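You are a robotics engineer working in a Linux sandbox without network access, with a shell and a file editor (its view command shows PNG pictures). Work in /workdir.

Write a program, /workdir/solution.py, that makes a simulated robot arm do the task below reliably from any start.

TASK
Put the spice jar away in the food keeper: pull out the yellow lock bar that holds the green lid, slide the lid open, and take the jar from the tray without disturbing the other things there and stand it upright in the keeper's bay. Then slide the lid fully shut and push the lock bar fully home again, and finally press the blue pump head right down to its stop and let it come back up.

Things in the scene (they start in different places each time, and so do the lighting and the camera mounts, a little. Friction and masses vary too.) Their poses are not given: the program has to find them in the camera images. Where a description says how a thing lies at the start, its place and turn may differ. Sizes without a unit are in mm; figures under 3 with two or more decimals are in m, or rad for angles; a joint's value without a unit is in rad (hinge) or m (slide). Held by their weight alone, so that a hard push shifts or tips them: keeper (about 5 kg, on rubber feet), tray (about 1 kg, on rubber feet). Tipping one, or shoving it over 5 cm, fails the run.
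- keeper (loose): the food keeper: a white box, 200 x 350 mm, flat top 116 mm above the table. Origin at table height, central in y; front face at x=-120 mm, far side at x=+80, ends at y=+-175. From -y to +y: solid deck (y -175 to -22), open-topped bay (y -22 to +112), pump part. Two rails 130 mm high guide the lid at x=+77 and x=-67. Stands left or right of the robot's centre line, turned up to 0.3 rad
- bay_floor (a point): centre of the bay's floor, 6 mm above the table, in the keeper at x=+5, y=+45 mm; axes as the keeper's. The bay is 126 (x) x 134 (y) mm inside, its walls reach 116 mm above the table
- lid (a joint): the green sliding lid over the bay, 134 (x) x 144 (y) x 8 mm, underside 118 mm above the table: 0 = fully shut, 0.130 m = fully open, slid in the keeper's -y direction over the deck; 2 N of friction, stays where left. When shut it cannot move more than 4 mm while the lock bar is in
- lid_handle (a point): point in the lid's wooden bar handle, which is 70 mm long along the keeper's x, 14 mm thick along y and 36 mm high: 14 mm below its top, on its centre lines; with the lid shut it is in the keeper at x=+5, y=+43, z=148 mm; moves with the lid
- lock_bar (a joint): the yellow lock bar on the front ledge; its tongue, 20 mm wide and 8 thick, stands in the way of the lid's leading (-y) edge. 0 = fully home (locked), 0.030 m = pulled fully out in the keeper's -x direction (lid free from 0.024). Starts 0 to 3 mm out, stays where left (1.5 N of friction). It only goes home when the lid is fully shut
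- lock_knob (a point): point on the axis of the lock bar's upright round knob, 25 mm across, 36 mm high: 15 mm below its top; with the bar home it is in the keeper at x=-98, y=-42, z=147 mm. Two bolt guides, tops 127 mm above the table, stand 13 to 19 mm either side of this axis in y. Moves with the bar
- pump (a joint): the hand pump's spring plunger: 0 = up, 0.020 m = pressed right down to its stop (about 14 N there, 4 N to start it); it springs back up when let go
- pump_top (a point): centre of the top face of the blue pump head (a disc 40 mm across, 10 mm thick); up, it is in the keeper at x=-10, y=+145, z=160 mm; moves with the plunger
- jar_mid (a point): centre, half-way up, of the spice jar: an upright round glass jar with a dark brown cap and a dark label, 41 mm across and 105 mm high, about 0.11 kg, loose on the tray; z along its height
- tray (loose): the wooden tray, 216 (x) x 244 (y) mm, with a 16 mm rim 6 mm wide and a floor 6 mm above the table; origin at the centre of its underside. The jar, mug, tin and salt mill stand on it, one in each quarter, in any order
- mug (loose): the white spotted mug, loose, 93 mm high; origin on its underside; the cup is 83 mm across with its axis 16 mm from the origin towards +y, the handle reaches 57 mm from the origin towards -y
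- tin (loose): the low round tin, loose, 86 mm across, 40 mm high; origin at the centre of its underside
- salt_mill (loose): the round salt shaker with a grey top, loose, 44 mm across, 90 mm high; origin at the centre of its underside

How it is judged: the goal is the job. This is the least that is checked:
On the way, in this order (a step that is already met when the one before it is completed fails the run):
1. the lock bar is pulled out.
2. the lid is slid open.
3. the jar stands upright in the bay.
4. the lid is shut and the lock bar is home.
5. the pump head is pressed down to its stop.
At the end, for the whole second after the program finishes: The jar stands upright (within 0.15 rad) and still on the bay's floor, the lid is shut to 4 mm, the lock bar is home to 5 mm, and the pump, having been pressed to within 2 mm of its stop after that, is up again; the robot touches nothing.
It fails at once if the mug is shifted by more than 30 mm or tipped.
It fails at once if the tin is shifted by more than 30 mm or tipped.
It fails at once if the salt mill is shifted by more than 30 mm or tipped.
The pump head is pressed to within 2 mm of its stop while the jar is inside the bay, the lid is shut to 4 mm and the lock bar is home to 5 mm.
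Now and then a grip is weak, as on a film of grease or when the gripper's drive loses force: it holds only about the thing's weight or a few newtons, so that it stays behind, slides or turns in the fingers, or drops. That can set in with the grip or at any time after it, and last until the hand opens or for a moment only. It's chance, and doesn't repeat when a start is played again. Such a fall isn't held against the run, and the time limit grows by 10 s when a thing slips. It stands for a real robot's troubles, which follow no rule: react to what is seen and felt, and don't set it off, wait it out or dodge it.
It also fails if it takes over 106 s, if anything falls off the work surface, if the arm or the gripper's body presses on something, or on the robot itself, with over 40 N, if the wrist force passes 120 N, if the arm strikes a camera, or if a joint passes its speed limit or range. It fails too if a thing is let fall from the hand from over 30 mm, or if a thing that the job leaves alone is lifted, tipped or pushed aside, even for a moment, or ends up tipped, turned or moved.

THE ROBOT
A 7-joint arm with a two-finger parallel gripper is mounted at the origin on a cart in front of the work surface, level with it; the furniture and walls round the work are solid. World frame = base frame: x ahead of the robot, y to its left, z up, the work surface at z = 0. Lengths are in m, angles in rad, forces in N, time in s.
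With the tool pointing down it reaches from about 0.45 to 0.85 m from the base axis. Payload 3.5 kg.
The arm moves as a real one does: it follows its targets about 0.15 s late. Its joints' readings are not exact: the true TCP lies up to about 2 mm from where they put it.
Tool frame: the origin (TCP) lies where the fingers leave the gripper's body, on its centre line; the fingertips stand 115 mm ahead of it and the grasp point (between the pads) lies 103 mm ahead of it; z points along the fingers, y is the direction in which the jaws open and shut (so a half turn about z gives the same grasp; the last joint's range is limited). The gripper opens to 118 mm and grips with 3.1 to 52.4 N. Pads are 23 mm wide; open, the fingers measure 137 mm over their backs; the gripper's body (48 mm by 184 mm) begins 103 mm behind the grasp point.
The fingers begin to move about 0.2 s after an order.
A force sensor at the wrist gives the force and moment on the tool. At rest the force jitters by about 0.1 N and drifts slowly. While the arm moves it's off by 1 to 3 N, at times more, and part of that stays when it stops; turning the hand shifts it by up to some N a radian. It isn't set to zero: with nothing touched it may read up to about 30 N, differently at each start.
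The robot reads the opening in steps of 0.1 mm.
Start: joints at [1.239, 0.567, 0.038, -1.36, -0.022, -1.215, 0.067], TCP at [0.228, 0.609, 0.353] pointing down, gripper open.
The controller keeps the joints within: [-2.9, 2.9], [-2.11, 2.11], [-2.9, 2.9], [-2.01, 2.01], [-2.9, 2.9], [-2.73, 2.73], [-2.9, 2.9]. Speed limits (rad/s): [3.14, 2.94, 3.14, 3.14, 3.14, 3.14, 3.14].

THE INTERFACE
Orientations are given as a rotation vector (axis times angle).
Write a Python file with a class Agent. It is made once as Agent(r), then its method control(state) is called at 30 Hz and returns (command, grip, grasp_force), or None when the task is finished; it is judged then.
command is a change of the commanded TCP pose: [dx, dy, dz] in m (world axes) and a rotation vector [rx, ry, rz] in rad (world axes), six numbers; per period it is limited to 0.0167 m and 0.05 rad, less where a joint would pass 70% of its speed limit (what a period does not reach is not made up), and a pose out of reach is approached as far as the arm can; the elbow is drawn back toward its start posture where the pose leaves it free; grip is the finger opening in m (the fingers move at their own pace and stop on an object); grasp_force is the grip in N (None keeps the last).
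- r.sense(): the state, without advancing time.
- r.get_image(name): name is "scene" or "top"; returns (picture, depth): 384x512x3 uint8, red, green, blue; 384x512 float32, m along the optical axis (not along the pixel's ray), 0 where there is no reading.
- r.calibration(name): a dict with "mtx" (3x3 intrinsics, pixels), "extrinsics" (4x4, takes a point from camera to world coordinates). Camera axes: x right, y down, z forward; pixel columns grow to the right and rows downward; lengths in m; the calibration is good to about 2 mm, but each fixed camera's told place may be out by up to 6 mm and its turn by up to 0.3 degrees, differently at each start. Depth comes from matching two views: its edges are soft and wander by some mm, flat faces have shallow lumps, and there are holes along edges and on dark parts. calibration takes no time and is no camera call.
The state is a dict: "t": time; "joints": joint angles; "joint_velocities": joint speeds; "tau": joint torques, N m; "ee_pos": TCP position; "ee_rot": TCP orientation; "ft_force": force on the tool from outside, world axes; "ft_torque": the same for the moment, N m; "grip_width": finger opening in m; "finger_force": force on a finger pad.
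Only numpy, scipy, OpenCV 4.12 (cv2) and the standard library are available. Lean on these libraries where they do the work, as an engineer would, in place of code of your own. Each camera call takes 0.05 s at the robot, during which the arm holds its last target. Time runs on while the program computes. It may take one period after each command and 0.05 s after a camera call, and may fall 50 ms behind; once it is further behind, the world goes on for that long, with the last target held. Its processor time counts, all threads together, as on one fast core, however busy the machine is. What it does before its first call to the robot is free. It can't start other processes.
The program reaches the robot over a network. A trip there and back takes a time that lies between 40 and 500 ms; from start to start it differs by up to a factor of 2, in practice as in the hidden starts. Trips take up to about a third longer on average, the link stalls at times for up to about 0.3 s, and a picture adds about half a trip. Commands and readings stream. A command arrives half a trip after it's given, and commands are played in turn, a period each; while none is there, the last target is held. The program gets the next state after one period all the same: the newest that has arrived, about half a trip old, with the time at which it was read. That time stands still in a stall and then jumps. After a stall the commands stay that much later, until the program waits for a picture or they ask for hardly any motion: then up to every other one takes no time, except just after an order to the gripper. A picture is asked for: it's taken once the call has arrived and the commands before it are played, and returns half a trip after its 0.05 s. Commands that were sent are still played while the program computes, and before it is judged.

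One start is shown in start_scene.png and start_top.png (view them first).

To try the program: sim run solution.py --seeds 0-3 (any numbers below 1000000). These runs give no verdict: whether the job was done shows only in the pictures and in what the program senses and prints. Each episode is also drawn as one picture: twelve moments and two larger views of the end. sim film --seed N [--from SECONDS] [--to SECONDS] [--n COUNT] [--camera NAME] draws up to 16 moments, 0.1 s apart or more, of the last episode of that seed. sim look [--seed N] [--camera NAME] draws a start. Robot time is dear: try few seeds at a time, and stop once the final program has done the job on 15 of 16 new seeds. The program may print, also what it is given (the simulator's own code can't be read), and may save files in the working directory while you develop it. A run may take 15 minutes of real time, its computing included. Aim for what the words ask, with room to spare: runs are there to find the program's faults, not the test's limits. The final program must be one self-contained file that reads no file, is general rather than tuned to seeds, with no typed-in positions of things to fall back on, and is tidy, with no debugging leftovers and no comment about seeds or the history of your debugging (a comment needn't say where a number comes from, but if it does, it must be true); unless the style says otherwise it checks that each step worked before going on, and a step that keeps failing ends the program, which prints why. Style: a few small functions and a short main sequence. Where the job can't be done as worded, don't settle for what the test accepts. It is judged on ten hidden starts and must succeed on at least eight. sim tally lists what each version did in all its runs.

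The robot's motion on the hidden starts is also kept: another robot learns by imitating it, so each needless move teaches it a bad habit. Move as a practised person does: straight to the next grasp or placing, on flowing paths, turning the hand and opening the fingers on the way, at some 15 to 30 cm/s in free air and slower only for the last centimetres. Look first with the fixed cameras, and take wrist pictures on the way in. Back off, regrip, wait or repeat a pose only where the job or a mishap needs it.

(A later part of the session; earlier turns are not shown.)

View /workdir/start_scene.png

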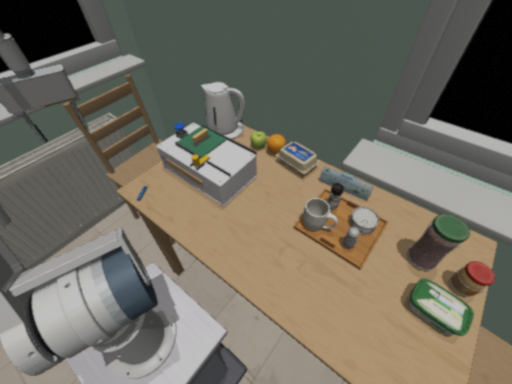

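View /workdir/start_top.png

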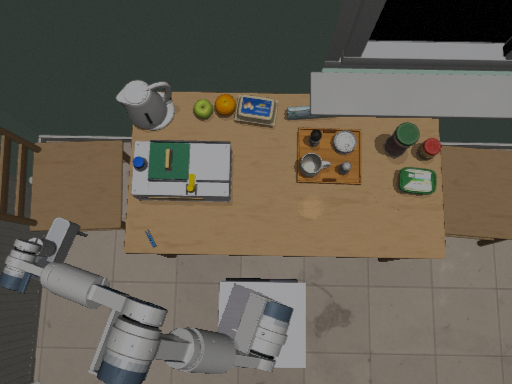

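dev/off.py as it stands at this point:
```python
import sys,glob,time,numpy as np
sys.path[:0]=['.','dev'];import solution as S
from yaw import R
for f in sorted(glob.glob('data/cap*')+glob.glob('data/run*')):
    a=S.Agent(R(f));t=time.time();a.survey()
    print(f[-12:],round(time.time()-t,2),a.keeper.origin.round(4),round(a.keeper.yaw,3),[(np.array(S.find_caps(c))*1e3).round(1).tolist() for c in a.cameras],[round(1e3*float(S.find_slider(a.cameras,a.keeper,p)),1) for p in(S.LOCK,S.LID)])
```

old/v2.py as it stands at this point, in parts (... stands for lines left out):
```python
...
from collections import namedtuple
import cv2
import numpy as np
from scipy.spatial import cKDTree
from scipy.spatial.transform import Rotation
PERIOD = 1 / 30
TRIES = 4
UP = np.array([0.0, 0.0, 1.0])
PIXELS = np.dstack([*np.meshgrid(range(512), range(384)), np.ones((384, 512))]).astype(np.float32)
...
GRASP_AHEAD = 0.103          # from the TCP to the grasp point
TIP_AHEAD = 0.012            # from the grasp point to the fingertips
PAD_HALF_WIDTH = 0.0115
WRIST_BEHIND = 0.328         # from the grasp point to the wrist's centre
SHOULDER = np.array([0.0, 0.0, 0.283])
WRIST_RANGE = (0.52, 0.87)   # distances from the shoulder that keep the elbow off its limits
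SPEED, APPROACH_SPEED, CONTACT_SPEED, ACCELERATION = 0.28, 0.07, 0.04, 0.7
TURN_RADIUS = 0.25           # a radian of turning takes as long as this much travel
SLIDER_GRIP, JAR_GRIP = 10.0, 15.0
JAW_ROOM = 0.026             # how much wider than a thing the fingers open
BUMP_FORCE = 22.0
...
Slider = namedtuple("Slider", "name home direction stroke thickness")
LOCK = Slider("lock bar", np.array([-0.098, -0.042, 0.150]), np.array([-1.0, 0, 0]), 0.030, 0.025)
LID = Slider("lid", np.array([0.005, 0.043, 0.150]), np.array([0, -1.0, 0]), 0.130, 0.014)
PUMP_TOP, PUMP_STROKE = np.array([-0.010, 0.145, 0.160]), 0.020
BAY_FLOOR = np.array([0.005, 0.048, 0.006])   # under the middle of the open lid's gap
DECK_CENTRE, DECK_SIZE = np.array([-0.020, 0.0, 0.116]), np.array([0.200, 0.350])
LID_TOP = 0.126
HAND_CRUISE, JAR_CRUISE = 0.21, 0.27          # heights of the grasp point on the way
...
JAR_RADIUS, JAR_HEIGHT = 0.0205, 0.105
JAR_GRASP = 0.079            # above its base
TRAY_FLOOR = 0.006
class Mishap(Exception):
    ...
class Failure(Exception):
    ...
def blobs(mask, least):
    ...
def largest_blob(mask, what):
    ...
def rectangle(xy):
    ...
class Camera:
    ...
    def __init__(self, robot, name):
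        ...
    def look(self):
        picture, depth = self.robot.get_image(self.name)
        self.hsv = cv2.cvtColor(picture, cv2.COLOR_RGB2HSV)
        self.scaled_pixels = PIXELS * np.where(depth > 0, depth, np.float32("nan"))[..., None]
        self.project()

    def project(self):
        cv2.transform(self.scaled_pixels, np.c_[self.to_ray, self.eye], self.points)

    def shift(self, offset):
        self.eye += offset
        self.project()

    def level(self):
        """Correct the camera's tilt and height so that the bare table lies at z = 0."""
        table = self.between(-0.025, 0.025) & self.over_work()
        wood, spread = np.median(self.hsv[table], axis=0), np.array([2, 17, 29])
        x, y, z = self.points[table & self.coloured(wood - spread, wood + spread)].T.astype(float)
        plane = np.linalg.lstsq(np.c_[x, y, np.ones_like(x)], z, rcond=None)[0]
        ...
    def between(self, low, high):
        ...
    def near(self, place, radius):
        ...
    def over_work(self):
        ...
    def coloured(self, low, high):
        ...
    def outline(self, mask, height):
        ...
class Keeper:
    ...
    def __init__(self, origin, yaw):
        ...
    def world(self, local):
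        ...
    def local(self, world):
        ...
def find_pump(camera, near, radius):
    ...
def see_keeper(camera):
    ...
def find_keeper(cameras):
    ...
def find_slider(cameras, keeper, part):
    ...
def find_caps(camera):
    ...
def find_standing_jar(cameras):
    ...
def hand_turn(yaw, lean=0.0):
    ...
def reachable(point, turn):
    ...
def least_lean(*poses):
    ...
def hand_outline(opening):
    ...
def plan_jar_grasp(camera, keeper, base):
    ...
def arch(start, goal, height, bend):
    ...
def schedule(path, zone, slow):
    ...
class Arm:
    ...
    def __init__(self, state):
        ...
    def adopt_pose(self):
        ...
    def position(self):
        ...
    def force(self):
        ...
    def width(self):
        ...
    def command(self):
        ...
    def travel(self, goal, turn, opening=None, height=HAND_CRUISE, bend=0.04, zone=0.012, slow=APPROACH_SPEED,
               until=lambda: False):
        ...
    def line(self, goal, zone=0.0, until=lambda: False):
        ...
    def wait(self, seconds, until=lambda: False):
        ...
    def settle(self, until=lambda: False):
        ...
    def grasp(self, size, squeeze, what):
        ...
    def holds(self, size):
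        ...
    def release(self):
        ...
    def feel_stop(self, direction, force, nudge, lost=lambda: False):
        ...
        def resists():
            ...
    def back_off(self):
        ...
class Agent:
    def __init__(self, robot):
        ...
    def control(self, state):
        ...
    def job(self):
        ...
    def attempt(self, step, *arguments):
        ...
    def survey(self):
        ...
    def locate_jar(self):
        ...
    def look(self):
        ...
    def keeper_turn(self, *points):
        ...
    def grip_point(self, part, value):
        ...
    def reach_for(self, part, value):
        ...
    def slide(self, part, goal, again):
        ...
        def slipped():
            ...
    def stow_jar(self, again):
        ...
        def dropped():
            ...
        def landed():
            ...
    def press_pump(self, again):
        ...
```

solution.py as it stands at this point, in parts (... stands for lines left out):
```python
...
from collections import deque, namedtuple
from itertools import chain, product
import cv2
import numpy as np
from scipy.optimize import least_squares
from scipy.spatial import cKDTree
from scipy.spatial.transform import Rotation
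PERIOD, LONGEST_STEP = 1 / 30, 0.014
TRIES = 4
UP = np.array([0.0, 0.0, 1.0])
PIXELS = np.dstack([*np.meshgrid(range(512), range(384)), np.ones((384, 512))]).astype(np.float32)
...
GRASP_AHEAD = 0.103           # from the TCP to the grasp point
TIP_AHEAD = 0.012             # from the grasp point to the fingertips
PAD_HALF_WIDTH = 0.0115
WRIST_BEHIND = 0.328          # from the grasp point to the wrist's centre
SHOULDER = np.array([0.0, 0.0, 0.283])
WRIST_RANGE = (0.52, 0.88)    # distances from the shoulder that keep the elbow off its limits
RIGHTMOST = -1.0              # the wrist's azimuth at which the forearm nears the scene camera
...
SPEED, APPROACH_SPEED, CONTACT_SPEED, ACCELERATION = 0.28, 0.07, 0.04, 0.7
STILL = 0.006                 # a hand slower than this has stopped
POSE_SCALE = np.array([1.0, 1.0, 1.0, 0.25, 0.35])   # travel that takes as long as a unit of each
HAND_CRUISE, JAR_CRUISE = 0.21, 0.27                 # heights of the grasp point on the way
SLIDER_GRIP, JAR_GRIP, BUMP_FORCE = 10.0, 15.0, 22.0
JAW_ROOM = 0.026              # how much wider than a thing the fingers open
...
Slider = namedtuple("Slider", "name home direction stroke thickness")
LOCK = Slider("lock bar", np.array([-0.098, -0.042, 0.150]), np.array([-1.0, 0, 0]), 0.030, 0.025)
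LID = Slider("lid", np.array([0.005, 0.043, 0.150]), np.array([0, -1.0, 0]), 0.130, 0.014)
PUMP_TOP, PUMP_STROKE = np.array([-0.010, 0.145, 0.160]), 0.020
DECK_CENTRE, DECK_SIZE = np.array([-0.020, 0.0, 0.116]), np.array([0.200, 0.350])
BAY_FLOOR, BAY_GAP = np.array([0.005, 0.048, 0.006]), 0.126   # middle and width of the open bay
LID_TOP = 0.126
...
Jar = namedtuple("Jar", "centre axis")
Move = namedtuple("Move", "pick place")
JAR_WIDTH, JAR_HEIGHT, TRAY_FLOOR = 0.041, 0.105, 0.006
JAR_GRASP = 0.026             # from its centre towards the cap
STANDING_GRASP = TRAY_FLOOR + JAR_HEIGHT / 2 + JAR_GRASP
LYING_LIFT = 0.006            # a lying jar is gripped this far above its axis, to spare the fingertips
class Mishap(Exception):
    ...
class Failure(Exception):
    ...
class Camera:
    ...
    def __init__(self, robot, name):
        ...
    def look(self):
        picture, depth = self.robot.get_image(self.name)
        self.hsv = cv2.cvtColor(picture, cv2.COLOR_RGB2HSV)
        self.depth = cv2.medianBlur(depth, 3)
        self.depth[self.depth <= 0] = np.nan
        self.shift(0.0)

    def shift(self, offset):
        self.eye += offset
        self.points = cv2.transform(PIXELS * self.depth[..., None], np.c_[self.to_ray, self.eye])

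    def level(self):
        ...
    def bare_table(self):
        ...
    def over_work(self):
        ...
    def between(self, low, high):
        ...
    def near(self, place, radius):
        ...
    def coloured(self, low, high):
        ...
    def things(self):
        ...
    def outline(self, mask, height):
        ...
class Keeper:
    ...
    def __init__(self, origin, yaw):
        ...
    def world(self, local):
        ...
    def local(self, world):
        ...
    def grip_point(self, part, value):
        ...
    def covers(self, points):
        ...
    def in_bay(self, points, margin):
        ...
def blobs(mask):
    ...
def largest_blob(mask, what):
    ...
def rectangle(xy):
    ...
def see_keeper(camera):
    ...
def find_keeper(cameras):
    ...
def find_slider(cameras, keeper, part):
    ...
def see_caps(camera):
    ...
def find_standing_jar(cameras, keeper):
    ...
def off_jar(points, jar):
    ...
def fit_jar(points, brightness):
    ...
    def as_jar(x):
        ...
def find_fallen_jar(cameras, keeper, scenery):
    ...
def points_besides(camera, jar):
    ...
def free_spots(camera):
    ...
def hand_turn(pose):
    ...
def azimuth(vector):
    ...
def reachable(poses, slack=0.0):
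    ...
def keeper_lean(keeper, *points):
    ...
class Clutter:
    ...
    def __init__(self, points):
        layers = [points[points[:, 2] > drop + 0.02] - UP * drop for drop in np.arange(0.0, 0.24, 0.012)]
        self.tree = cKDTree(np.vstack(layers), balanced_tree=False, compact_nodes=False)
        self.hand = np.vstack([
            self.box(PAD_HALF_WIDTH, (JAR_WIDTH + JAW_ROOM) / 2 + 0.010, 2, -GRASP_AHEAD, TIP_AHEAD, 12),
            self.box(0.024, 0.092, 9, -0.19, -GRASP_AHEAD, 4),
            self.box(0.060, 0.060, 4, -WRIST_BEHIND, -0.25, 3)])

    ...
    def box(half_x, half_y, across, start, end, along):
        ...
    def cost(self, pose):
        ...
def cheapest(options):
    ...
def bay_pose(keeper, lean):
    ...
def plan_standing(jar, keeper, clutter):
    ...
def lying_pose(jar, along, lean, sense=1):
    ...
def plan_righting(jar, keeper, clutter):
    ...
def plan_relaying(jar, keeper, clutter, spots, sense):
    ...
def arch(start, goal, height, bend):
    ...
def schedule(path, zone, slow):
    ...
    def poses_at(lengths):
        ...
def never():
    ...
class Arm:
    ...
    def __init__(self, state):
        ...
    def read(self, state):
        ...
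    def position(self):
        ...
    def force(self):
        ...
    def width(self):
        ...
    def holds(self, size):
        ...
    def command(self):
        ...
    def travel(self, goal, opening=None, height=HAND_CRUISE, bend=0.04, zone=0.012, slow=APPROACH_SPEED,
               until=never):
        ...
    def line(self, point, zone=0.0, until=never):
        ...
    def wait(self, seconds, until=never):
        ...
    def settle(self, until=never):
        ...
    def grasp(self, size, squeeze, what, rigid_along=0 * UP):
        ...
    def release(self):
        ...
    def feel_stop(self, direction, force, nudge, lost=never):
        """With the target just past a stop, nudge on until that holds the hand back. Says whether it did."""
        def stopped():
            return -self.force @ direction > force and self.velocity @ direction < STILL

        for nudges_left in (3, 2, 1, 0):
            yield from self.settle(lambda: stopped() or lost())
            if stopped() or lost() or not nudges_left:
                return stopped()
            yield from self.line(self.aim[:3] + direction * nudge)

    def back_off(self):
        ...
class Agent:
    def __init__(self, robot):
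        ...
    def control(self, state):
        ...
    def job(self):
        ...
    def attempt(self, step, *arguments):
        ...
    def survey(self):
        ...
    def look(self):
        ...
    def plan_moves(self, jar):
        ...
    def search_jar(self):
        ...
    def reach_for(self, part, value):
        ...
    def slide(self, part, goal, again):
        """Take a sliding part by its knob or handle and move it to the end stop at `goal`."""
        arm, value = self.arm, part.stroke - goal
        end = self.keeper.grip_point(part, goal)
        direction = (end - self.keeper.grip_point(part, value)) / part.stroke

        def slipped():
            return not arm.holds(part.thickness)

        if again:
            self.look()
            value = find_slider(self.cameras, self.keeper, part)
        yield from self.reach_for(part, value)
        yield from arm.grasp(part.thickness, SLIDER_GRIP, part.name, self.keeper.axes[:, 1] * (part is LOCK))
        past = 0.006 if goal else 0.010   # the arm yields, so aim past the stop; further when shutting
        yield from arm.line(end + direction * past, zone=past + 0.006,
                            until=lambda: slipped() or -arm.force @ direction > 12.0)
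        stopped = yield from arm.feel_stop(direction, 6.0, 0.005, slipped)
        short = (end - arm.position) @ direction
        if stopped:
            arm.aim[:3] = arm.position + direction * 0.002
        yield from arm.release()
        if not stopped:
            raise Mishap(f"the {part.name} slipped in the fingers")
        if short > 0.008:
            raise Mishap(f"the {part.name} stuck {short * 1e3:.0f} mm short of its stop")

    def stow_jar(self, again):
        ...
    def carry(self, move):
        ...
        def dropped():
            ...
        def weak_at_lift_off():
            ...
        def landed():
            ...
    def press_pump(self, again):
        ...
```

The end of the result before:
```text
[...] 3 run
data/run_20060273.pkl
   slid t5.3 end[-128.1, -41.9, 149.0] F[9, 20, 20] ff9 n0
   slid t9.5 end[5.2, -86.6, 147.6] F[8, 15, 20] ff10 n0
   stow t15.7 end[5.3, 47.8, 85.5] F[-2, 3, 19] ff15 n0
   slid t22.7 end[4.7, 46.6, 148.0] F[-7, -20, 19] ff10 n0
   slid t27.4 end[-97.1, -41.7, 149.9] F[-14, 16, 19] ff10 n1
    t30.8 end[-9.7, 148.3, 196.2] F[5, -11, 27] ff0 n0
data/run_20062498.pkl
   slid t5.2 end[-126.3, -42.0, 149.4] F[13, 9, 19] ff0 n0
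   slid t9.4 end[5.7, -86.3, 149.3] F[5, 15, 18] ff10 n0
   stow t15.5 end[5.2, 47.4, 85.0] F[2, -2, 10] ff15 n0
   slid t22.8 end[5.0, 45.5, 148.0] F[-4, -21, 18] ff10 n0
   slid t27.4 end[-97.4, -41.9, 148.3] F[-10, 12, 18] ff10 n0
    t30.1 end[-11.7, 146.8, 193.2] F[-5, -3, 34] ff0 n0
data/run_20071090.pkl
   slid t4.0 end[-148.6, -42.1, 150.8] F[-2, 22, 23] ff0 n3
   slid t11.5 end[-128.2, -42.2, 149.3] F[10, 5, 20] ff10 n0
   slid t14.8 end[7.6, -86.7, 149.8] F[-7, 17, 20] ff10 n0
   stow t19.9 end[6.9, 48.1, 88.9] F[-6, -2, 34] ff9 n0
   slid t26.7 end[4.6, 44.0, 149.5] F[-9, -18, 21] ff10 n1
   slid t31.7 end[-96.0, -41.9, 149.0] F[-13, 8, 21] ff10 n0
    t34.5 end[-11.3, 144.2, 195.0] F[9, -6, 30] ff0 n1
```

```bash
cd /workdir; python3 - <<'E'
s=open('solution.py').read()
def rep(a,b):
    global s
    assert s.count(a)==1,a
    s=s.replace(a,b)
rep("            return -self.force @ direction > force and self.velocity @ direction < STILL",
"            return -self.force @ direction > force * (1.0 if self.velocity @ direction < STILL else 2.5)")
rep('''"""With the target just past a stop, nudge on until that holds the hand back. Says whether it did."""''',
'''"""With the target just past a stop, nudge on until it resists. Says whether it did.

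        While the hand still moves, the force reading is less sure and more is asked for.
        """''')
rep("0.006 if goal else 0.010","0.006 if goal else 0.009")
open('solution.py','w').write(s)
E
awk 'length>112' solution.py; wc -l solution.py; sed -n '/^# -* moving/,$p' solution.py
```

```text
        grid = np.meshgrid([-half_x, 0, half_x], np.linspace(-half_y, half_y, across), np.linspace(start, end, along))
753 solution.py
# ---------------------------------------------------------------- moving and feeling

def never():
    return False


class Arm:
    """The arm's target and readings, for the grasp point, in the frame that the cameras see."""

    def __init__(self, state):
        self.state = state
        self.bias = np.zeros(3)    # the robot's frame less the cameras' frame, found by touch
        self.zero = state["ft_force"].copy()
        self.opening, self.squeeze = state["grip_width"], SLIDER_GRIP
        self.sent = state["ee_pos"].copy(), Rotation.from_rotvec(state["ee_rot"])
        self.aim = np.r_[self.position, self.sent[1].as_euler("ZYX")[:2]]
        self.trail, self.velocity = deque([state], maxlen=3), np.zeros(3)

    def read(self, state):
        if state["t"] > self.state["t"]:
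            self.velocity = (state["ee_pos"] - self.trail[0]["ee_pos"]) / (state["t"] - self.trail[0]["t"])
            self.trail.append(state)
        self.state = state

    @property
    def position(self):
        ahead = Rotation.from_rotvec(self.state["ee_rot"]).apply(UP) * GRASP_AHEAD
        return self.state["ee_pos"] + ahead - self.bias

    @property
    def force(self):
        return self.state["ft_force"] - self.zero

    @property
    def width(self):
        return self.state["grip_width"]

    def holds(self, size):
        return self.opening == 0.0 and abs(self.width - size) < 0.006

    def command(self):
        """The step towards the aim; what is too far for one period is made up in the next."""
        turn = hand_turn(self.aim)
        step = self.aim[:3] + self.bias - turn.apply(UP) * GRASP_AHEAD - self.sent[0]
        step *= LONGEST_STEP / max(np.linalg.norm(step), LONGEST_STEP)
        change = np.r_[step, (turn * self.sent[1].inv()).as_rotvec()]
        self.sent = self.sent[0] + step, turn
        return change, self.opening, self.squeeze

    def travel(self, goal, opening=None, height=HAND_CRUISE, bend=0.04, zone=0.012, slow=APPROACH_SPEED,
               until=never):
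        """Arch over to a pose, turning the hand and setting the fingers on the way."""
        clear = False
        for self.aim, left in schedule(arch(self.aim, goal, height, bend), zone, slow):
            if opening is not None and self.aim[2] > height - bend / 2:
                self.opening = opening
            yield
            if until():
                return
            clear |= self.position[2] > height - bend
            if clear and left > zone:   # in free air: guard, and keep the force sensor zeroed
                if np.linalg.norm(self.force) > BUMP_FORCE:
                    raise Mishap("the hand bumped into something")
                self.zero += 0.15 * self.force

    def line(self, point, zone=0.0, until=never):
        """Move straight, without turning, the last `zone` of the way slowly."""
        for self.aim, _ in schedule(np.array([self.aim, [*point, *self.aim[3:]]]), zone, CONTACT_SPEED):
            yield
            if until():
                return

    def wait(self, seconds, until=never):
        """Hold the target until the condition is met, at most for so long. Says whether it was."""
        end = self.state["t"] + seconds
        while not until():
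            if self.state["t"] > end:
                return False
            yield
        return True

    def settle(self, until=never):
        """Wait for the arm to catch up with its target, or for the condition."""
        if not (yield from self.wait(0.5, until)):
            yield from self.wait(1.0, lambda: until() or np.linalg.norm(self.velocity) < STILL)

    def grasp(self, size, squeeze, what, rigid_along=0 * UP):
        """Close the fingers and check that a thing of this size is between them.

        Along a direction in which the thing cannot give way, it draws the hand to its true place.
        """
        self.opening, self.squeeze = 0.0, squeeze
        for _ in chain(self.wait(2.0, lambda: self.width < size + 0.002), self.wait(0.06)):
            yield
            if self.state["finger_force"] > 1.0:
                self.bias += rigid_along * ((self.position - self.aim[:3]) @ rigid_along)
        if not self.holds(size):
            yield from self.release()
            raise Mishap(f"missed the {what}")

    def release(self):
        held = self.width
        self.opening = held + JAW_ROOM
        if not (yield from self.wait(2.0, lambda: self.width > held + 0.003)):
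            raise Failure("the fingers do not open")

    def feel_stop(self, direction, force, nudge, lost=never):
        """With the target just past a stop, nudge on until it resists. Says whether it did.

        While the hand still moves, the force reading is less sure and more is asked for.
        """
        def stopped():
            return -self.force @ direction > force * (1.0 if self.velocity @ direction < STILL else 2.5)

        for nudges_left in (3, 2, 1, 0):
            yield from self.settle(lambda: stopped() or lost())
            if stopped() or lost() or not nudges_left:
                return stopped()
            yield from self.line(self.aim[:3] + direction * nudge)

    def back_off(self):
        """After a mishap: rise clear and come to rest."""
        yield from self.line([*self.aim[:2], max(self.aim[2], 0.23)])
        yield from self.settle()


# ---------------------------------------------------------------- the job

class Agent:
    def __init__(self, robot):
        self.robot = robot
        self.arm = Arm(robot.sense())
        self.aside = self.arm.aim.copy()   # from its start the arm hides nothing from the cameras
        self.steps = self.job()

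    def control(self, state):
        self.arm.read(state)
        try:
            next(self.steps)
        except StopIteration:
            return None
        except Failure as why:
            print(f"Giving up: {why}")
            return None
        return self.arm.command()

    def job(self):
        self.survey()
        yield from self.attempt(self.slide, LOCK, LOCK.stroke)
        yield from self.attempt(self.slide, LID, LID.stroke)
        yield from self.attempt(self.stow_jar)
        yield from self.attempt(self.slide, LID, 0.0)
        yield from self.attempt(self.slide, LOCK, 0.0)
        yield from self.attempt(self.press_pump)
        print("Done.")

    def attempt(self, step, *arguments):
        """Run a step, which checks itself; after a mishap back off and run it again."""
        for tried in range(TRIES):
            try:
                return (yield from step(*arguments, again=tried > 0))
            except Mishap as mishap:
                why = str(mishap)
                print(f"{self.arm.state['t']:.1f} s: {why}")
            yield from self.arm.back_off()
        raise Failure(f"{why}, after {TRIES} tries")

    def survey(self):
        self.cameras = self.top, self.scene = [Camera(self.robot, name) for name in ("top", "scene")]
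        self.keeper = find_keeper(self.cameras)
        jar = find_standing_jar(self.cameras, self.keeper)
        if jar is None:
            raise Failure("cannot see the jar")
        self.scenery = np.vstack([points_besides(camera, jar) for camera in self.cameras])
        self.clutter = Clutter(points_besides(self.top, jar))
        self.moves = self.plan_moves(jar)

    def look(self):
        for camera in self.cameras:
            camera.look()

    def plan_moves(self, jar):
        """The moves that leave the jar standing in the bay."""
        if jar.axis[2] > np.cos(0.3):   # so little tilt is noise: the jar would rock back upright
            if self.keeper.in_bay(jar.centre, 0.0):
                return []
            _, moves = plan_standing(jar, self.keeper, self.clutter)
        else:
            _, moves = plan_righting(jar, self.keeper, self.clutter)
            if moves is None:
                _, moves = cheapest(plan_relaying(jar, self.keeper, self.clutter, free_spots(self.top), sense)
                                    for sense in (1, -1))
        if moves is None:
            raise Failure("the jar is where the hand cannot take it")
        return moves

    def search_jar(self):
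        """Find the jar after a slip; if it is not seen standing, move the arm out of the cameras' way."""
        self.look()
        jar = find_standing_jar(self.cameras, self.keeper)
        if jar is None:
            yield from self.arm.travel(self.aside, JAR_WIDTH + JAW_ROOM, height=JAR_CRUISE)
            self.look()
            jar = (find_standing_jar(self.cameras, self.keeper)
                   or find_fallen_jar(self.cameras, self.keeper, self.scenery))
            points = points_besides(self.top, jar)
            self.clutter = Clutter(points[~self.keeper.in_bay(points, 0.0)])
        return jar

    def reach_for(self, part, value):
        keeper, point = self.keeper, self.keeper.grip_point(part, value)
        if np.linalg.norm(point - self.arm.aim[:3]) > 0.001:
            lean = keeper_lean(keeper, *[keeper.grip_point(part, f * part.stroke) for f in (0, 0.5, 1)])
            yield from self.arm.travel(np.r_[point, keeper.yaw, lean], part.thickness + JAW_ROOM)

    def slide(self, part, goal, again):
        """Take a sliding part by its knob or handle and move it to the end stop at `goal`."""
        arm, value = self.arm, part.stroke - goal
        end = self.keeper.grip_point(part, goal)
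        direction = (end - self.keeper.grip_point(part, value)) / part.stroke

        def slipped():
            return not arm.holds(part.thickness)

        if again:
            self.look()
            value = find_slider(self.cameras, self.keeper, part)
        yield from self.reach_for(part, value)
        yield from arm.grasp(part.thickness, SLIDER_GRIP, part.name, self.keeper.axes[:, 1] * (part is LOCK))
        past = 0.006 if goal else 0.009   # the arm yields, so aim past the stop; further when shutting
        yield from arm.line(end + direction * past, zone=past + 0.006,
                            until=lambda: slipped() or -arm.force @ direction > 12.0)
        stopped = yield from arm.feel_stop(direction, 6.0, 0.005, slipped)
        short = (end - arm.position) @ direction
        if stopped:
            arm.aim[:3] = arm.position + direction * 0.002
        yield from arm.release()
        if not stopped:
            raise Mishap(f"the {part.name} slipped in the fingers")
        if short > 0.008:
            raise Mishap(f"the {part.name} stuck {short * 1e3:.0f} mm short of its stop")

    def stow_jar(self, again):
        """Bring the jar to the bay, then look at it from the lid's handle."""
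        if again and not self.arm.holds(JAR_WIDTH):
            self.moves = self.plan_moves((yield from self.search_jar()))
            if not self.moves:
                return
        while self.moves:
            yield from self.carry(self.moves[0])
            self.moves.pop(0)
        yield from self.reach_for(LID, LID.stroke)
        for camera in (self.scene, self.top):
            camera.look()
            jar = find_standing_jar([camera], self.keeper)
            if jar and self.keeper.in_bay(jar.centre, 0.0):
                return
        raise Mishap("the jar is not seen standing in the bay")

    def carry(self, move):
        """Pick the jar up and set it down by feel; a grip that weakens at lift-off is taken anew."""
        arm = self.arm

        def dropped():
            return not arm.holds(JAR_WIDTH)

        def weak_at_lift_off():
            return arm.state["finger_force"] < JAR_GRIP / 2 and np.linalg.norm(arm.aim - move.pick) < 0.03

        def landed():
            return arm.force[2] > 5.0 and np.linalg.norm(arm.position - move.place[:3]) < 0.05

        if dropped():
            yield from arm.travel(move.pick, JAR_WIDTH + JAW_ROOM, height=HAND_CRUISE + 0.01)
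        for _ in range(TRIES):
            yield from arm.grasp(JAR_WIDTH, JAR_GRIP, "jar")
            yield from arm.travel(move.place, height=JAR_CRUISE, bend=0.07, slow=CONTACT_SPEED,
                                  until=lambda: dropped() or landed() or weak_at_lift_off())
            if dropped() or not weak_at_lift_off():
                break
            print(f"{arm.state['t']:.1f} s: the grip on the jar is weak")
            yield from arm.line(move.pick[:3])
            yield from arm.release()
        else:
            raise Failure("the grip on the jar stays weak")
        yield from arm.feel_stop(-UP, 3.0, 0.002, lambda: dropped() or landed())
        if dropped():
            raise Mishap("the jar slipped out of the fingers")
        yield from arm.release()

    def press_pump(self, again):
        """Press the pump head to its stop with the shut fingers, rise, and see that it came up."""
        arm, top = self.arm, self.keeper.world(PUMP_TOP)
        pose = np.r_[top, self.keeper.yaw, keeper_lean(self.keeper, top + UP * (TIP_AHEAD - PUMP_STROKE))]
        tip = hand_turn(pose).apply(UP) * TIP_AHEAD - UP * PAD_HALF_WIDTH * np.sin(pose[4])
        bottom = top - UP * PUMP_STROKE - tip
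        pose[:3] = bottom - UP * 0.0035
        yield from arm.travel(pose, 0.0, height=HAND_CRUISE + 0.01, zone=0.030, slow=CONTACT_SPEED,
                              until=lambda: arm.force[2] > 25.0)
        stopped = yield from arm.feel_stop(-UP, 18.0, 0.002)
        if not stopped or abs(arm.position[2] - bottom[2]) > 0.005:
            raise Mishap("the pump's stop was not felt")
        yield from arm.line(bottom + UP * 0.06)
        yield from arm.settle(lambda: arm.position[2] > bottom[2] + 0.04)
        for camera in (self.scene, self.top):
            camera.look()
            if (camera.near(top, 0.02) & camera.between(top[2] - 0.009, top[2] + 0.009)).sum() >= 15:
                return
        raise Failure("the pump head is not seen back up")
```

```bash
cd /workdir; python3 - <<'E'
s=open('solution.py').read()
def rep(a,b):
    global s
    assert s.count(a)==1,a
    s=s.replace(a,b)
rep('''        if dropped():
            raise Mishap("the jar slipped''','''        if dropped():
            arm.opening = JAR_WIDTH + JAW_ROOM
            raise Mishap("the jar slipped''')
rep('''        self.shift(0.0)

    def shift(self, offset):
        self.eye += offset
        self.points = cv2.transform(PIXELS * self.depth[..., None], np.c_[self.to_ray, self.eye])
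''','''        self.project()

    def project(self):
        self.points = cv2.transform(PIXELS * self.depth[..., None], np.c_[self.to_ray, self.eye])

    def shift(self, offset):
        self.eye += offset
        self.project()
''')
rep('''        grid = np.meshgrid([-half_x, 0, half_x], np.linspace(-half_y, half_y, across), np.linspace(start, end, along))
        return np.stack(grid, axis=-1).reshape(-1, 3)
''','''        """A grid of points through a part of the hand, in the tool's axes about the grasp point."""
        y, z = np.linspace(-half_y, half_y, across), np.linspace(start, end, along)
        return np.array(list(product((-half_x, 0.0, half_x), y, z)))
''')
rep('''JAR_GRIP / 2 and np''','''JAR_GRIP / 2 and np''')
rep('''TIP_AHEAD, 12),
''','''TIP_AHEAD, 12),
''')
rep('''        self.hand = np.vstack([
''','''        self.hand = np.vstack([   # the open fingers' backs, the gripper's body, the wrist
''')
open('solution.py','w').write(s)
E
python3 dev/off.py | tail -3; sim run solution.py --seeds 100-107
```

```text
seed 100: ran (33.29 s, 0.18 s of it while the program computed)
  peaks (forces smoothed over 0.04 s; joint_speed as a share of its limit): {'wrist_N': 26.45, 'joint_speed': 0.24}
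  printed:
    Done.
seed 101: ran (36.08 s, 0.19 s of it while the program computed)
  peaks (forces smoothed over 0.04 s; joint_speed as a share of its limit): {'wrist_N': 33.35, 'joint_speed': 0.21}
  printed:
    Done.
seed 102: ran (32.43 s, 0.13 s of it while the program computed)
  peaks (forces smoothed over 0.04 s; joint_speed as a share of its limit): {'wrist_N': 23.93, 'joint_speed': 0.21}
  printed:
    Done.
seed 103: ran (34.09 s, 0.23 s of it while the program computed)
  peaks (forces smoothed over 0.04 s; joint_speed as a share of its limit): {'wrist_N': 29.27, 'joint_speed': 0.22}
  printed:
    Done.
seed 104: ran (31.59 s)
  peaks (forces smoothed over 0.04 s; joint_speed as a share of its limit): {'wrist_N': 24.05, 'joint_speed': 0.24}
  printed:
    Done.
seed 105: ran (35.18 s, 0.06 s of it while the program computed)
  peaks (forces smoothed over 0.04 s; joint_speed as a share of its limit): {'wrist_N': 27.1, 'joint_speed': 0.22}
  printed:
    13.5 s: the grip on the jar is weak
    Done.
seed 106: ran (32.67 s)
  peaks (forces smoothed over 0.04 s; joint_speed as a share of its limit): {'wrist_N': 28.58, 'joint_speed': 0.21}
  printed:
    Done.
seed 107: ran (31.49 s, 0.07 s of it while the program computed)
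  peaks (forces smoothed over 0.04 s; joint_speed as a share of its limit): {'wrist_N': 22.96, 'joint_speed': 0.21}
  printed:
    Done.
seed 100 drawn, picture: /workdir/pics/film_42_100.png
seed 101 drawn, picture: /workdir/pics/film_42_101.png
seed 102 drawn, picture: /workdir/pics/film_42_102.png
seed 103 drawn, picture: /workdir/pics/film_42_103.png
seed 104 drawn, picture: /workdir/pics/film_42_104.png
seed 105 drawn, picture: /workdir/pics/film_42_105.png
seed 106 drawn, picture: /workdir/pics/film_42_106.png
seed 107 drawn, picture: /workdir/pics/film_42_107.png
8 run
Traceback (most recent call last):
  File "/workdir/dev/off.py", line 6, in <module>
    print(f[-12:],round(time.time()-t,2),a.keeper.origin.round(4),round(a.keeper.yaw,3),[(np.array(S.find_caps(c))*1e3).round(1).tolist() for c in a.cameras],[round(1e3*float(S.find_slider(a.cameras,a.keeper,p)),1) for p in(S.LOCK,S.LID)])
                                                                                                   ^^^^^^^^^^^
AttributeError: module 'solution' has no attribute 'find_caps'
```

```bash
cd /workdir; cat > dev/sheet.py <<'E'
import cv2,sys,numpy as np
T=[]
for f in sys.argv[1:]:
    im=cv2.imread(f);t=lambda r,c:cv2.resize(im[r*225+35:r*225+185,c*300+70:c*300+270],(300,225),interpolation=cv2.INTER_CUBIC)
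    T.append(np.hstack([t(0,0),t(1,3),t(2,0),cv2.resize(im[675+90:675+330,120:520],(375,225)),cv2.resize(im[675+80:675+370,600+150:600+540],(303,225))]))
cv2.imwrite('pics/a.png',np.vstack(T))
E
python3 dev/sheet.py pics/film_42_10*.png
```

View /workdir/pics/a.png

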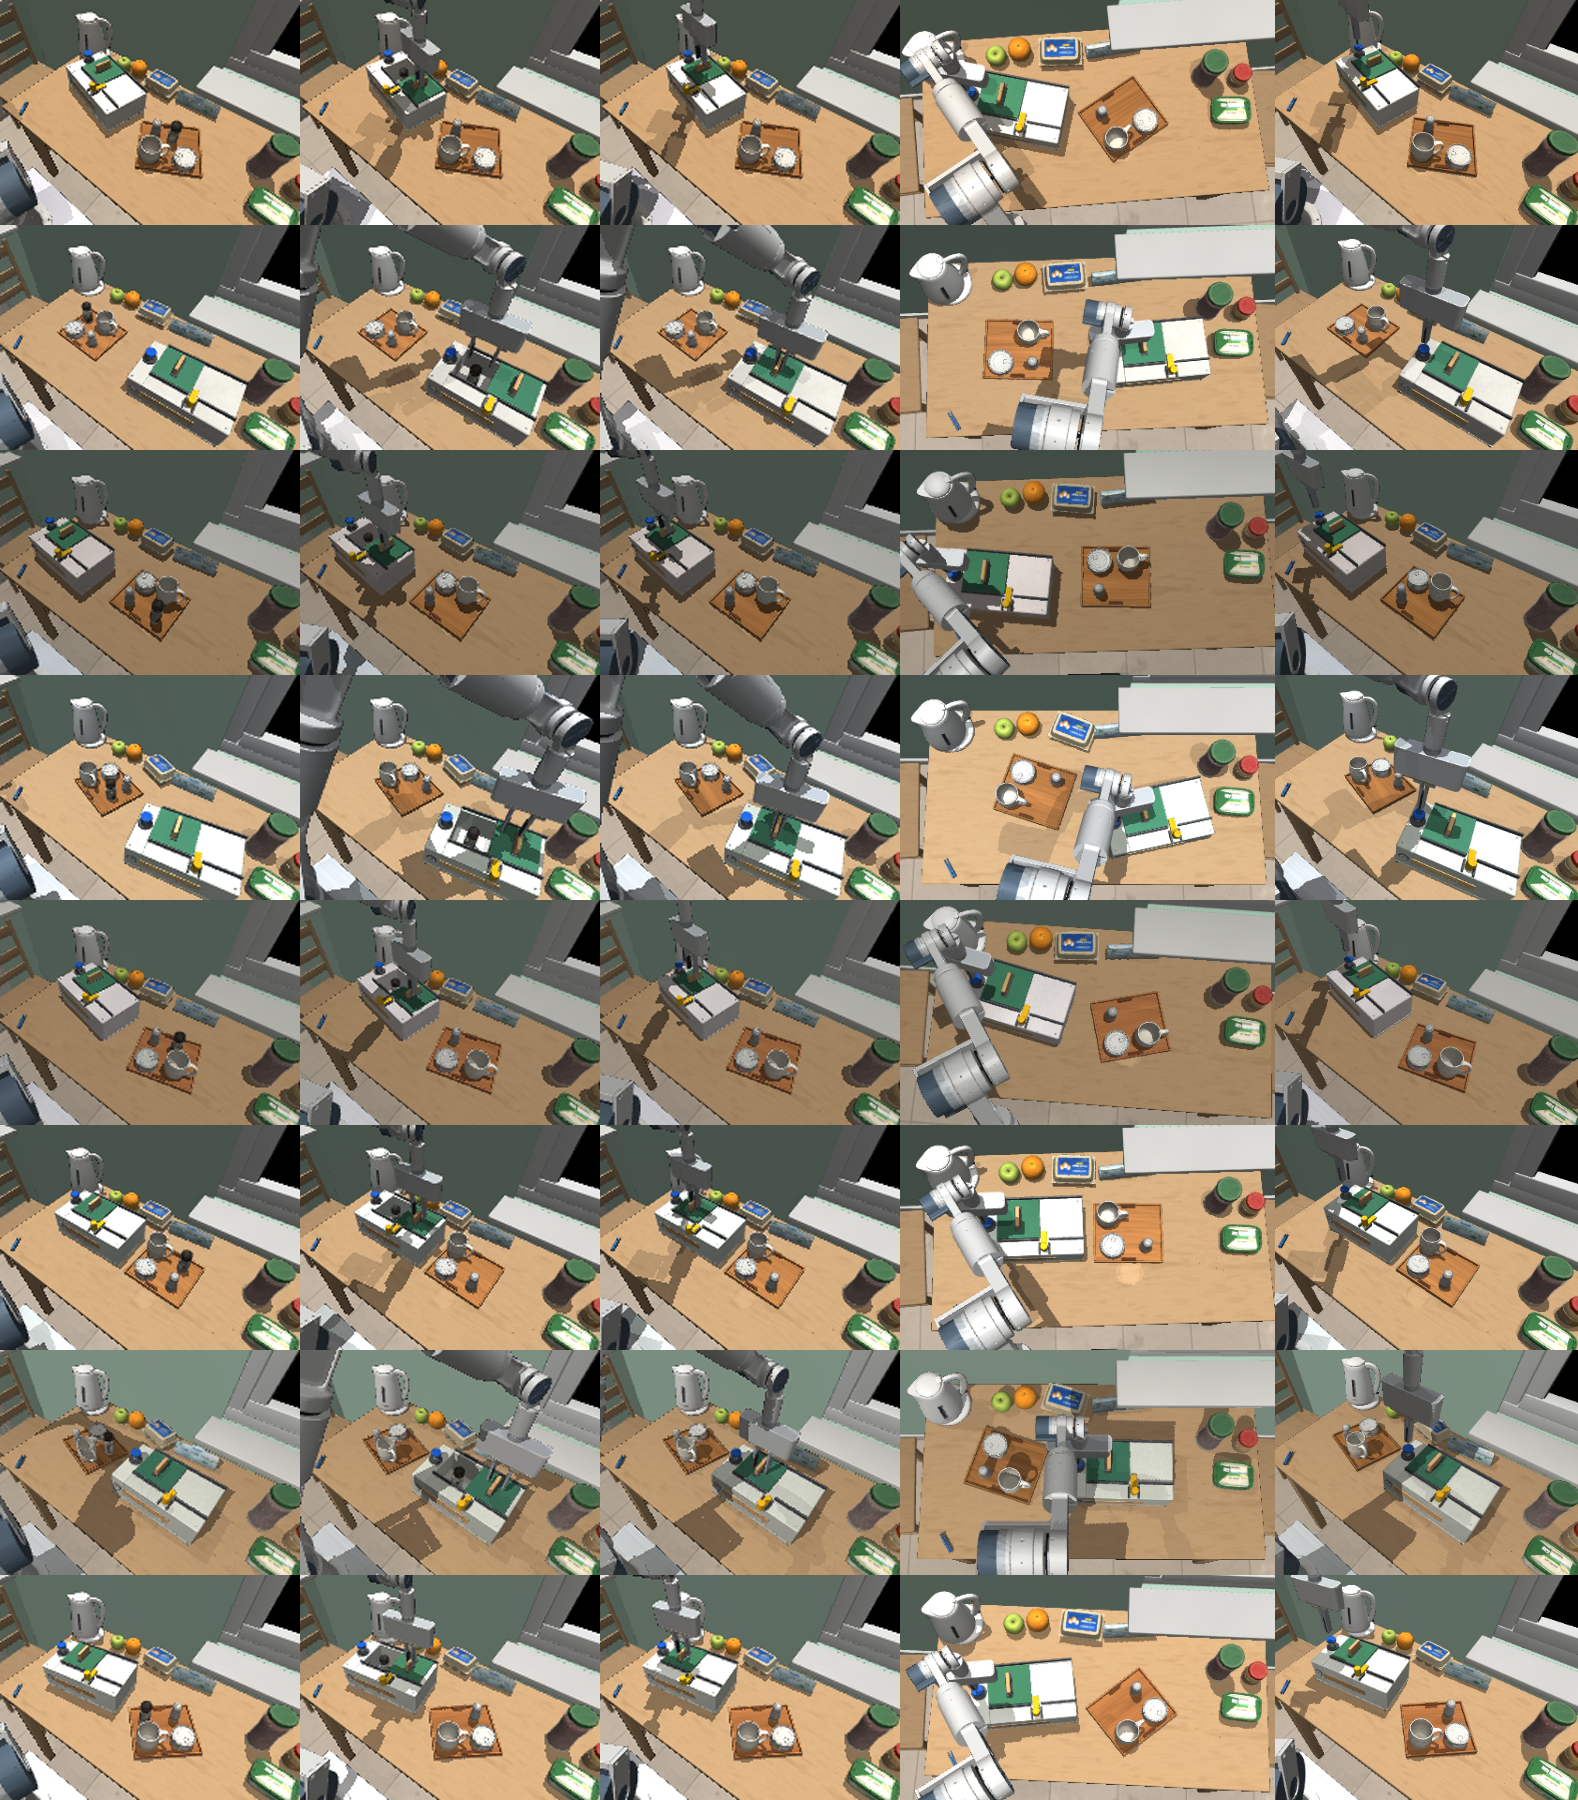

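```bash
cd /workdir; sim run solution.py --seeds 108-115 | tee old/last.txt | grep -v drawn; python3 dev/sheet.py $(grep -o '/workdir/pics/film.*png' old/last.txt); sim tally | tail -8
```

View /workdir/pics/a.png

```text
seed 108: ran (37.19 s, 0.09 s of it while the program computed)
  peaks (forces smoothed over 0.04 s; joint_speed as a share of its limit): {'wrist_N': 27.15, 'joint_speed': 0.2}
  printed:
    Done.
seed 109: ran (34.37 s, 0.1 s of it while the program computed)
  peaks (forces smoothed over 0.04 s; joint_speed as a share of its limit): {'wrist_N': 31.03, 'joint_speed': 0.21}
  printed:
    Done.
seed 110: ran (34.18 s, 0.1 s of it while the program computed)
  peaks (forces smoothed over 0.04 s; joint_speed as a share of its limit): {'wrist_N': 26.57, 'joint_speed': 0.21}
  printed:
    Done.
seed 111: ran (30.78 s, 0.09 s of it while the program computed)
  peaks (forces smoothed over 0.04 s; joint_speed as a share of its limit): {'wrist_N': 25.09, 'joint_speed': 0.2}
  printed:
    Done.
seed 112: ran (32.07 s, 0.07 s of it while the program computed)
  peaks (forces smoothed over 0.04 s; joint_speed as a share of its limit): {'wrist_N': 23.25, 'joint_speed': 0.21}
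  printed:
    Done.
seed 113: ran (33.87 s, 0.1 s of it while the program computed)
  peaks (forces smoothed over 0.04 s; joint_speed as a share of its limit): {'wrist_N': 27.01, 'joint_speed': 0.23}
  printed:
    Done.
seed 114: ran (35.39 s, 0.09 s of it while the program computed)
  peaks (forces smoothed over 0.04 s; joint_speed as a share of its limit): {'wrist_N': 33.49, 'joint_speed': 0.21}
  printed:
    Done.
seed 115: ran (34.53 s, 0.09 s of it while the program computed)
  peaks (forces smoothed over 0.04 s; joint_speed as a share of its limit): {'wrist_N': 33.16, 'joint_speed': 0.21}
  printed:
    Done.
8 run
version 2, dev/probe.py: 1 runs, on seeds 0; peak wrist force 28 N, highest fall 0 mm, largest shift of a thing to be left alone 0 mm
version 3, dev/run.py: 3 runs, on seeds 1-3; peak wrist force 42 N, highest fall 48 mm, largest shift of a thing to be left alone 0 mm
version 4, dev/run.py: 6 runs, on seeds 4-9; peak wrist force 35 N, highest fall 0 mm, largest shift of a thing to be left alone 0 mm
version 5, dev/run.py: 6 runs, on seeds 10-15; peak wrist force 25 N, highest fall 239 mm, largest shift of a thing to be left alone 0 mm
version 6, dev/run.py: 3 runs, on seeds 11-12,14; peak wrist force 30 N, highest fall 155 mm, largest shift of a thing to be left alone 1 mm
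version 7, dev/run.py: 6 runs, on seeds 20-25; peak wrist force 33 N, highest fall 0 mm, largest shift of a thing to be left alone 0 mm
version 8, dev/run.py: 3 runs, on seeds 20,22,25; peak wrist force 33 N, highest fall 0 mm, largest shift of a thing to be left alone 0 mm
version 9, solution.py as it stands: 16 runs, on seeds 100-115; peak wrist force 34 N, highest fall 0 mm, largest shift of a thing to be left alone 0 mm
```

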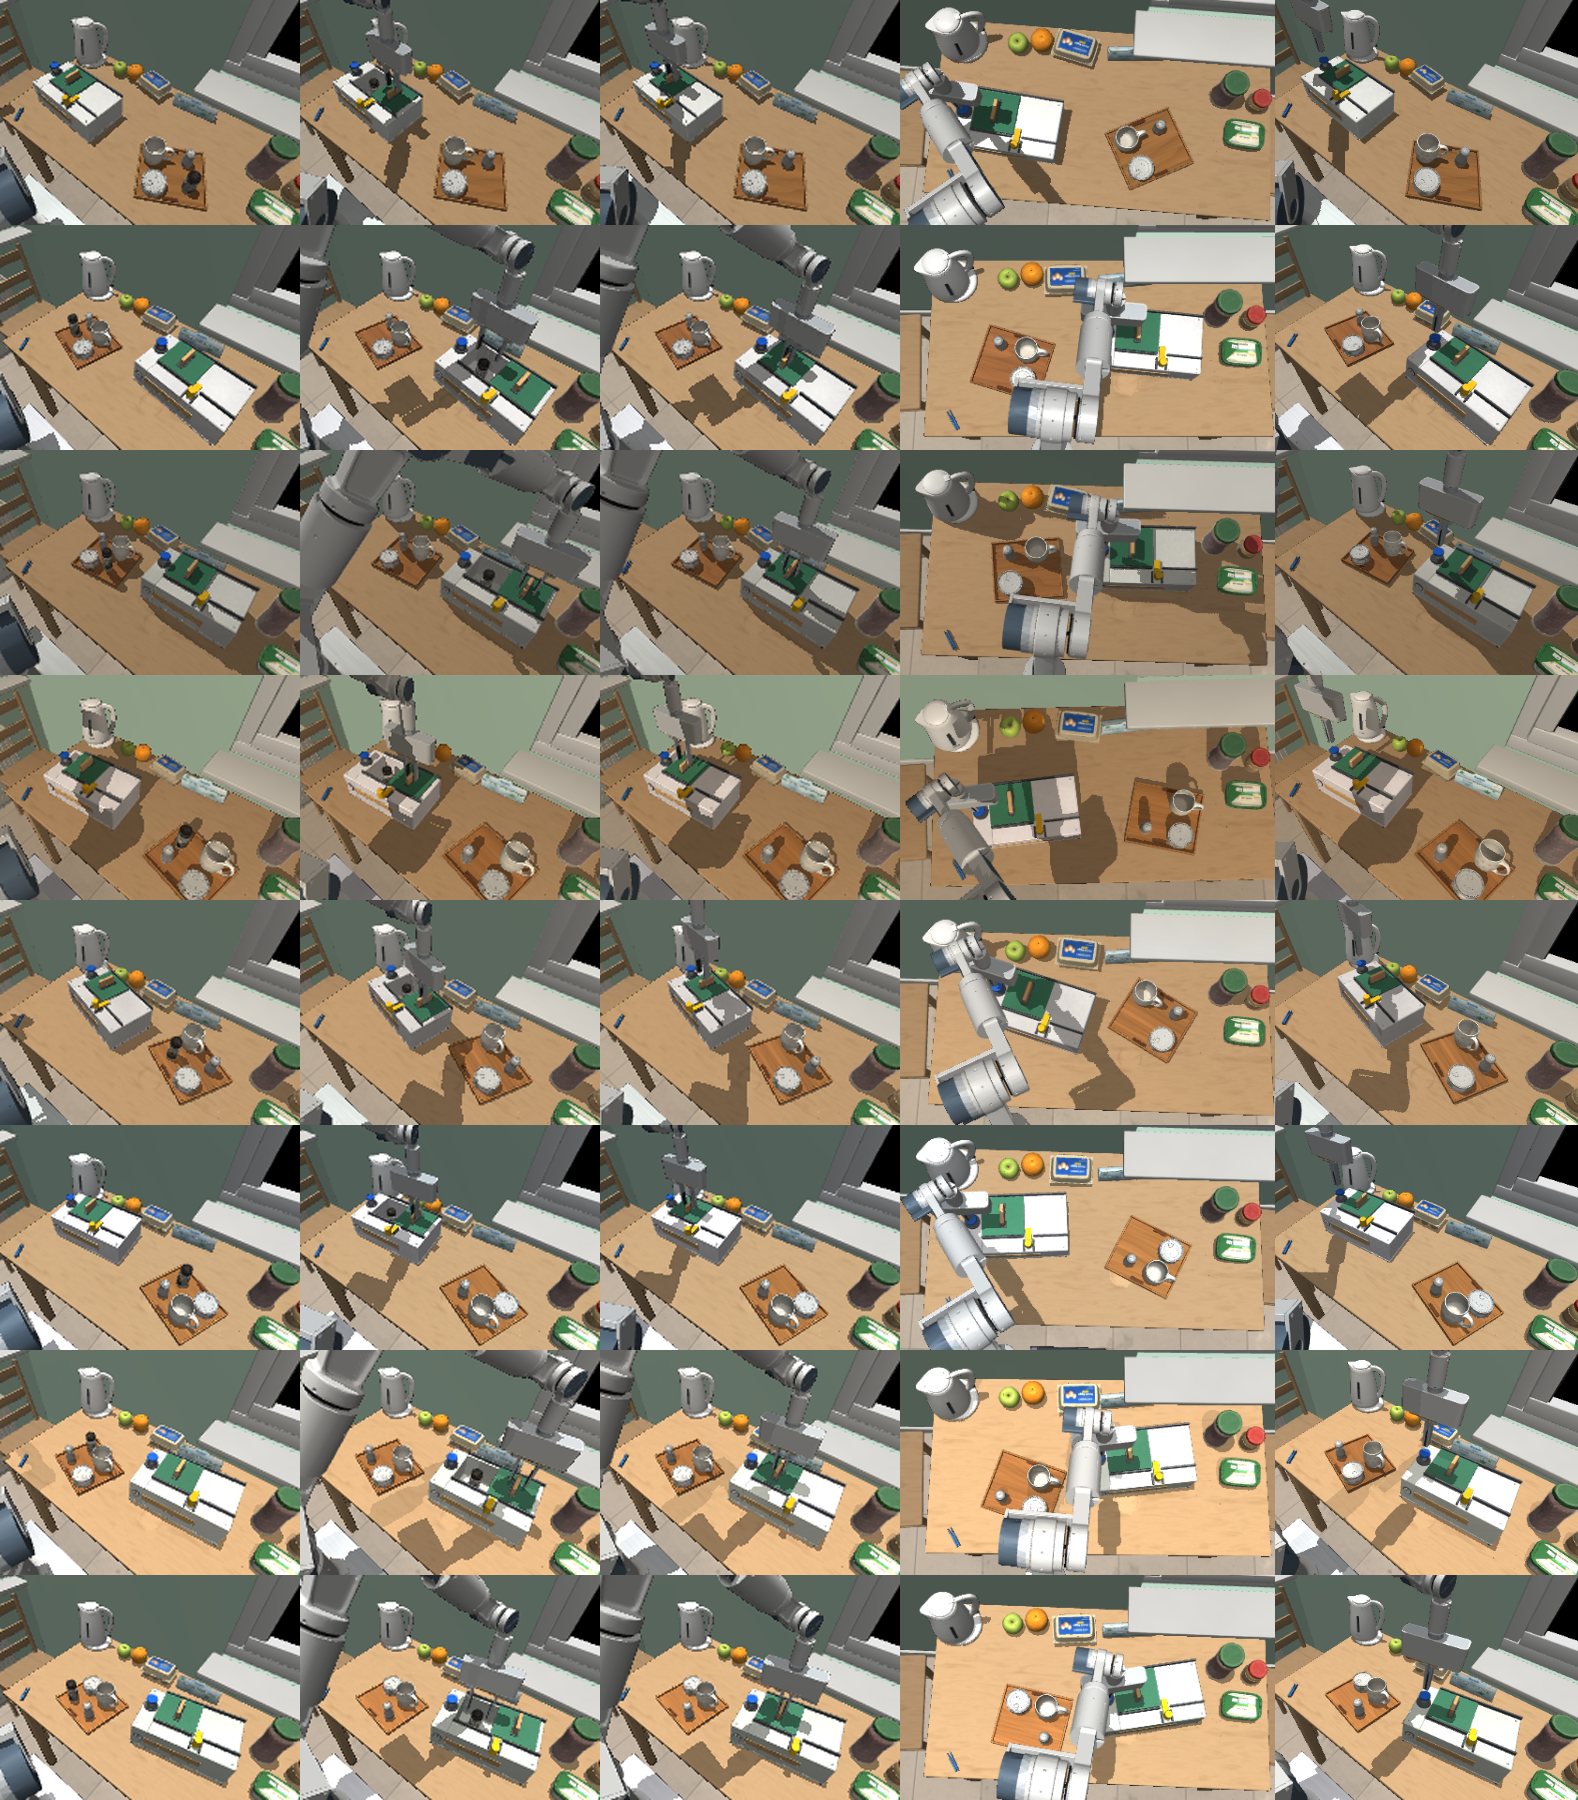

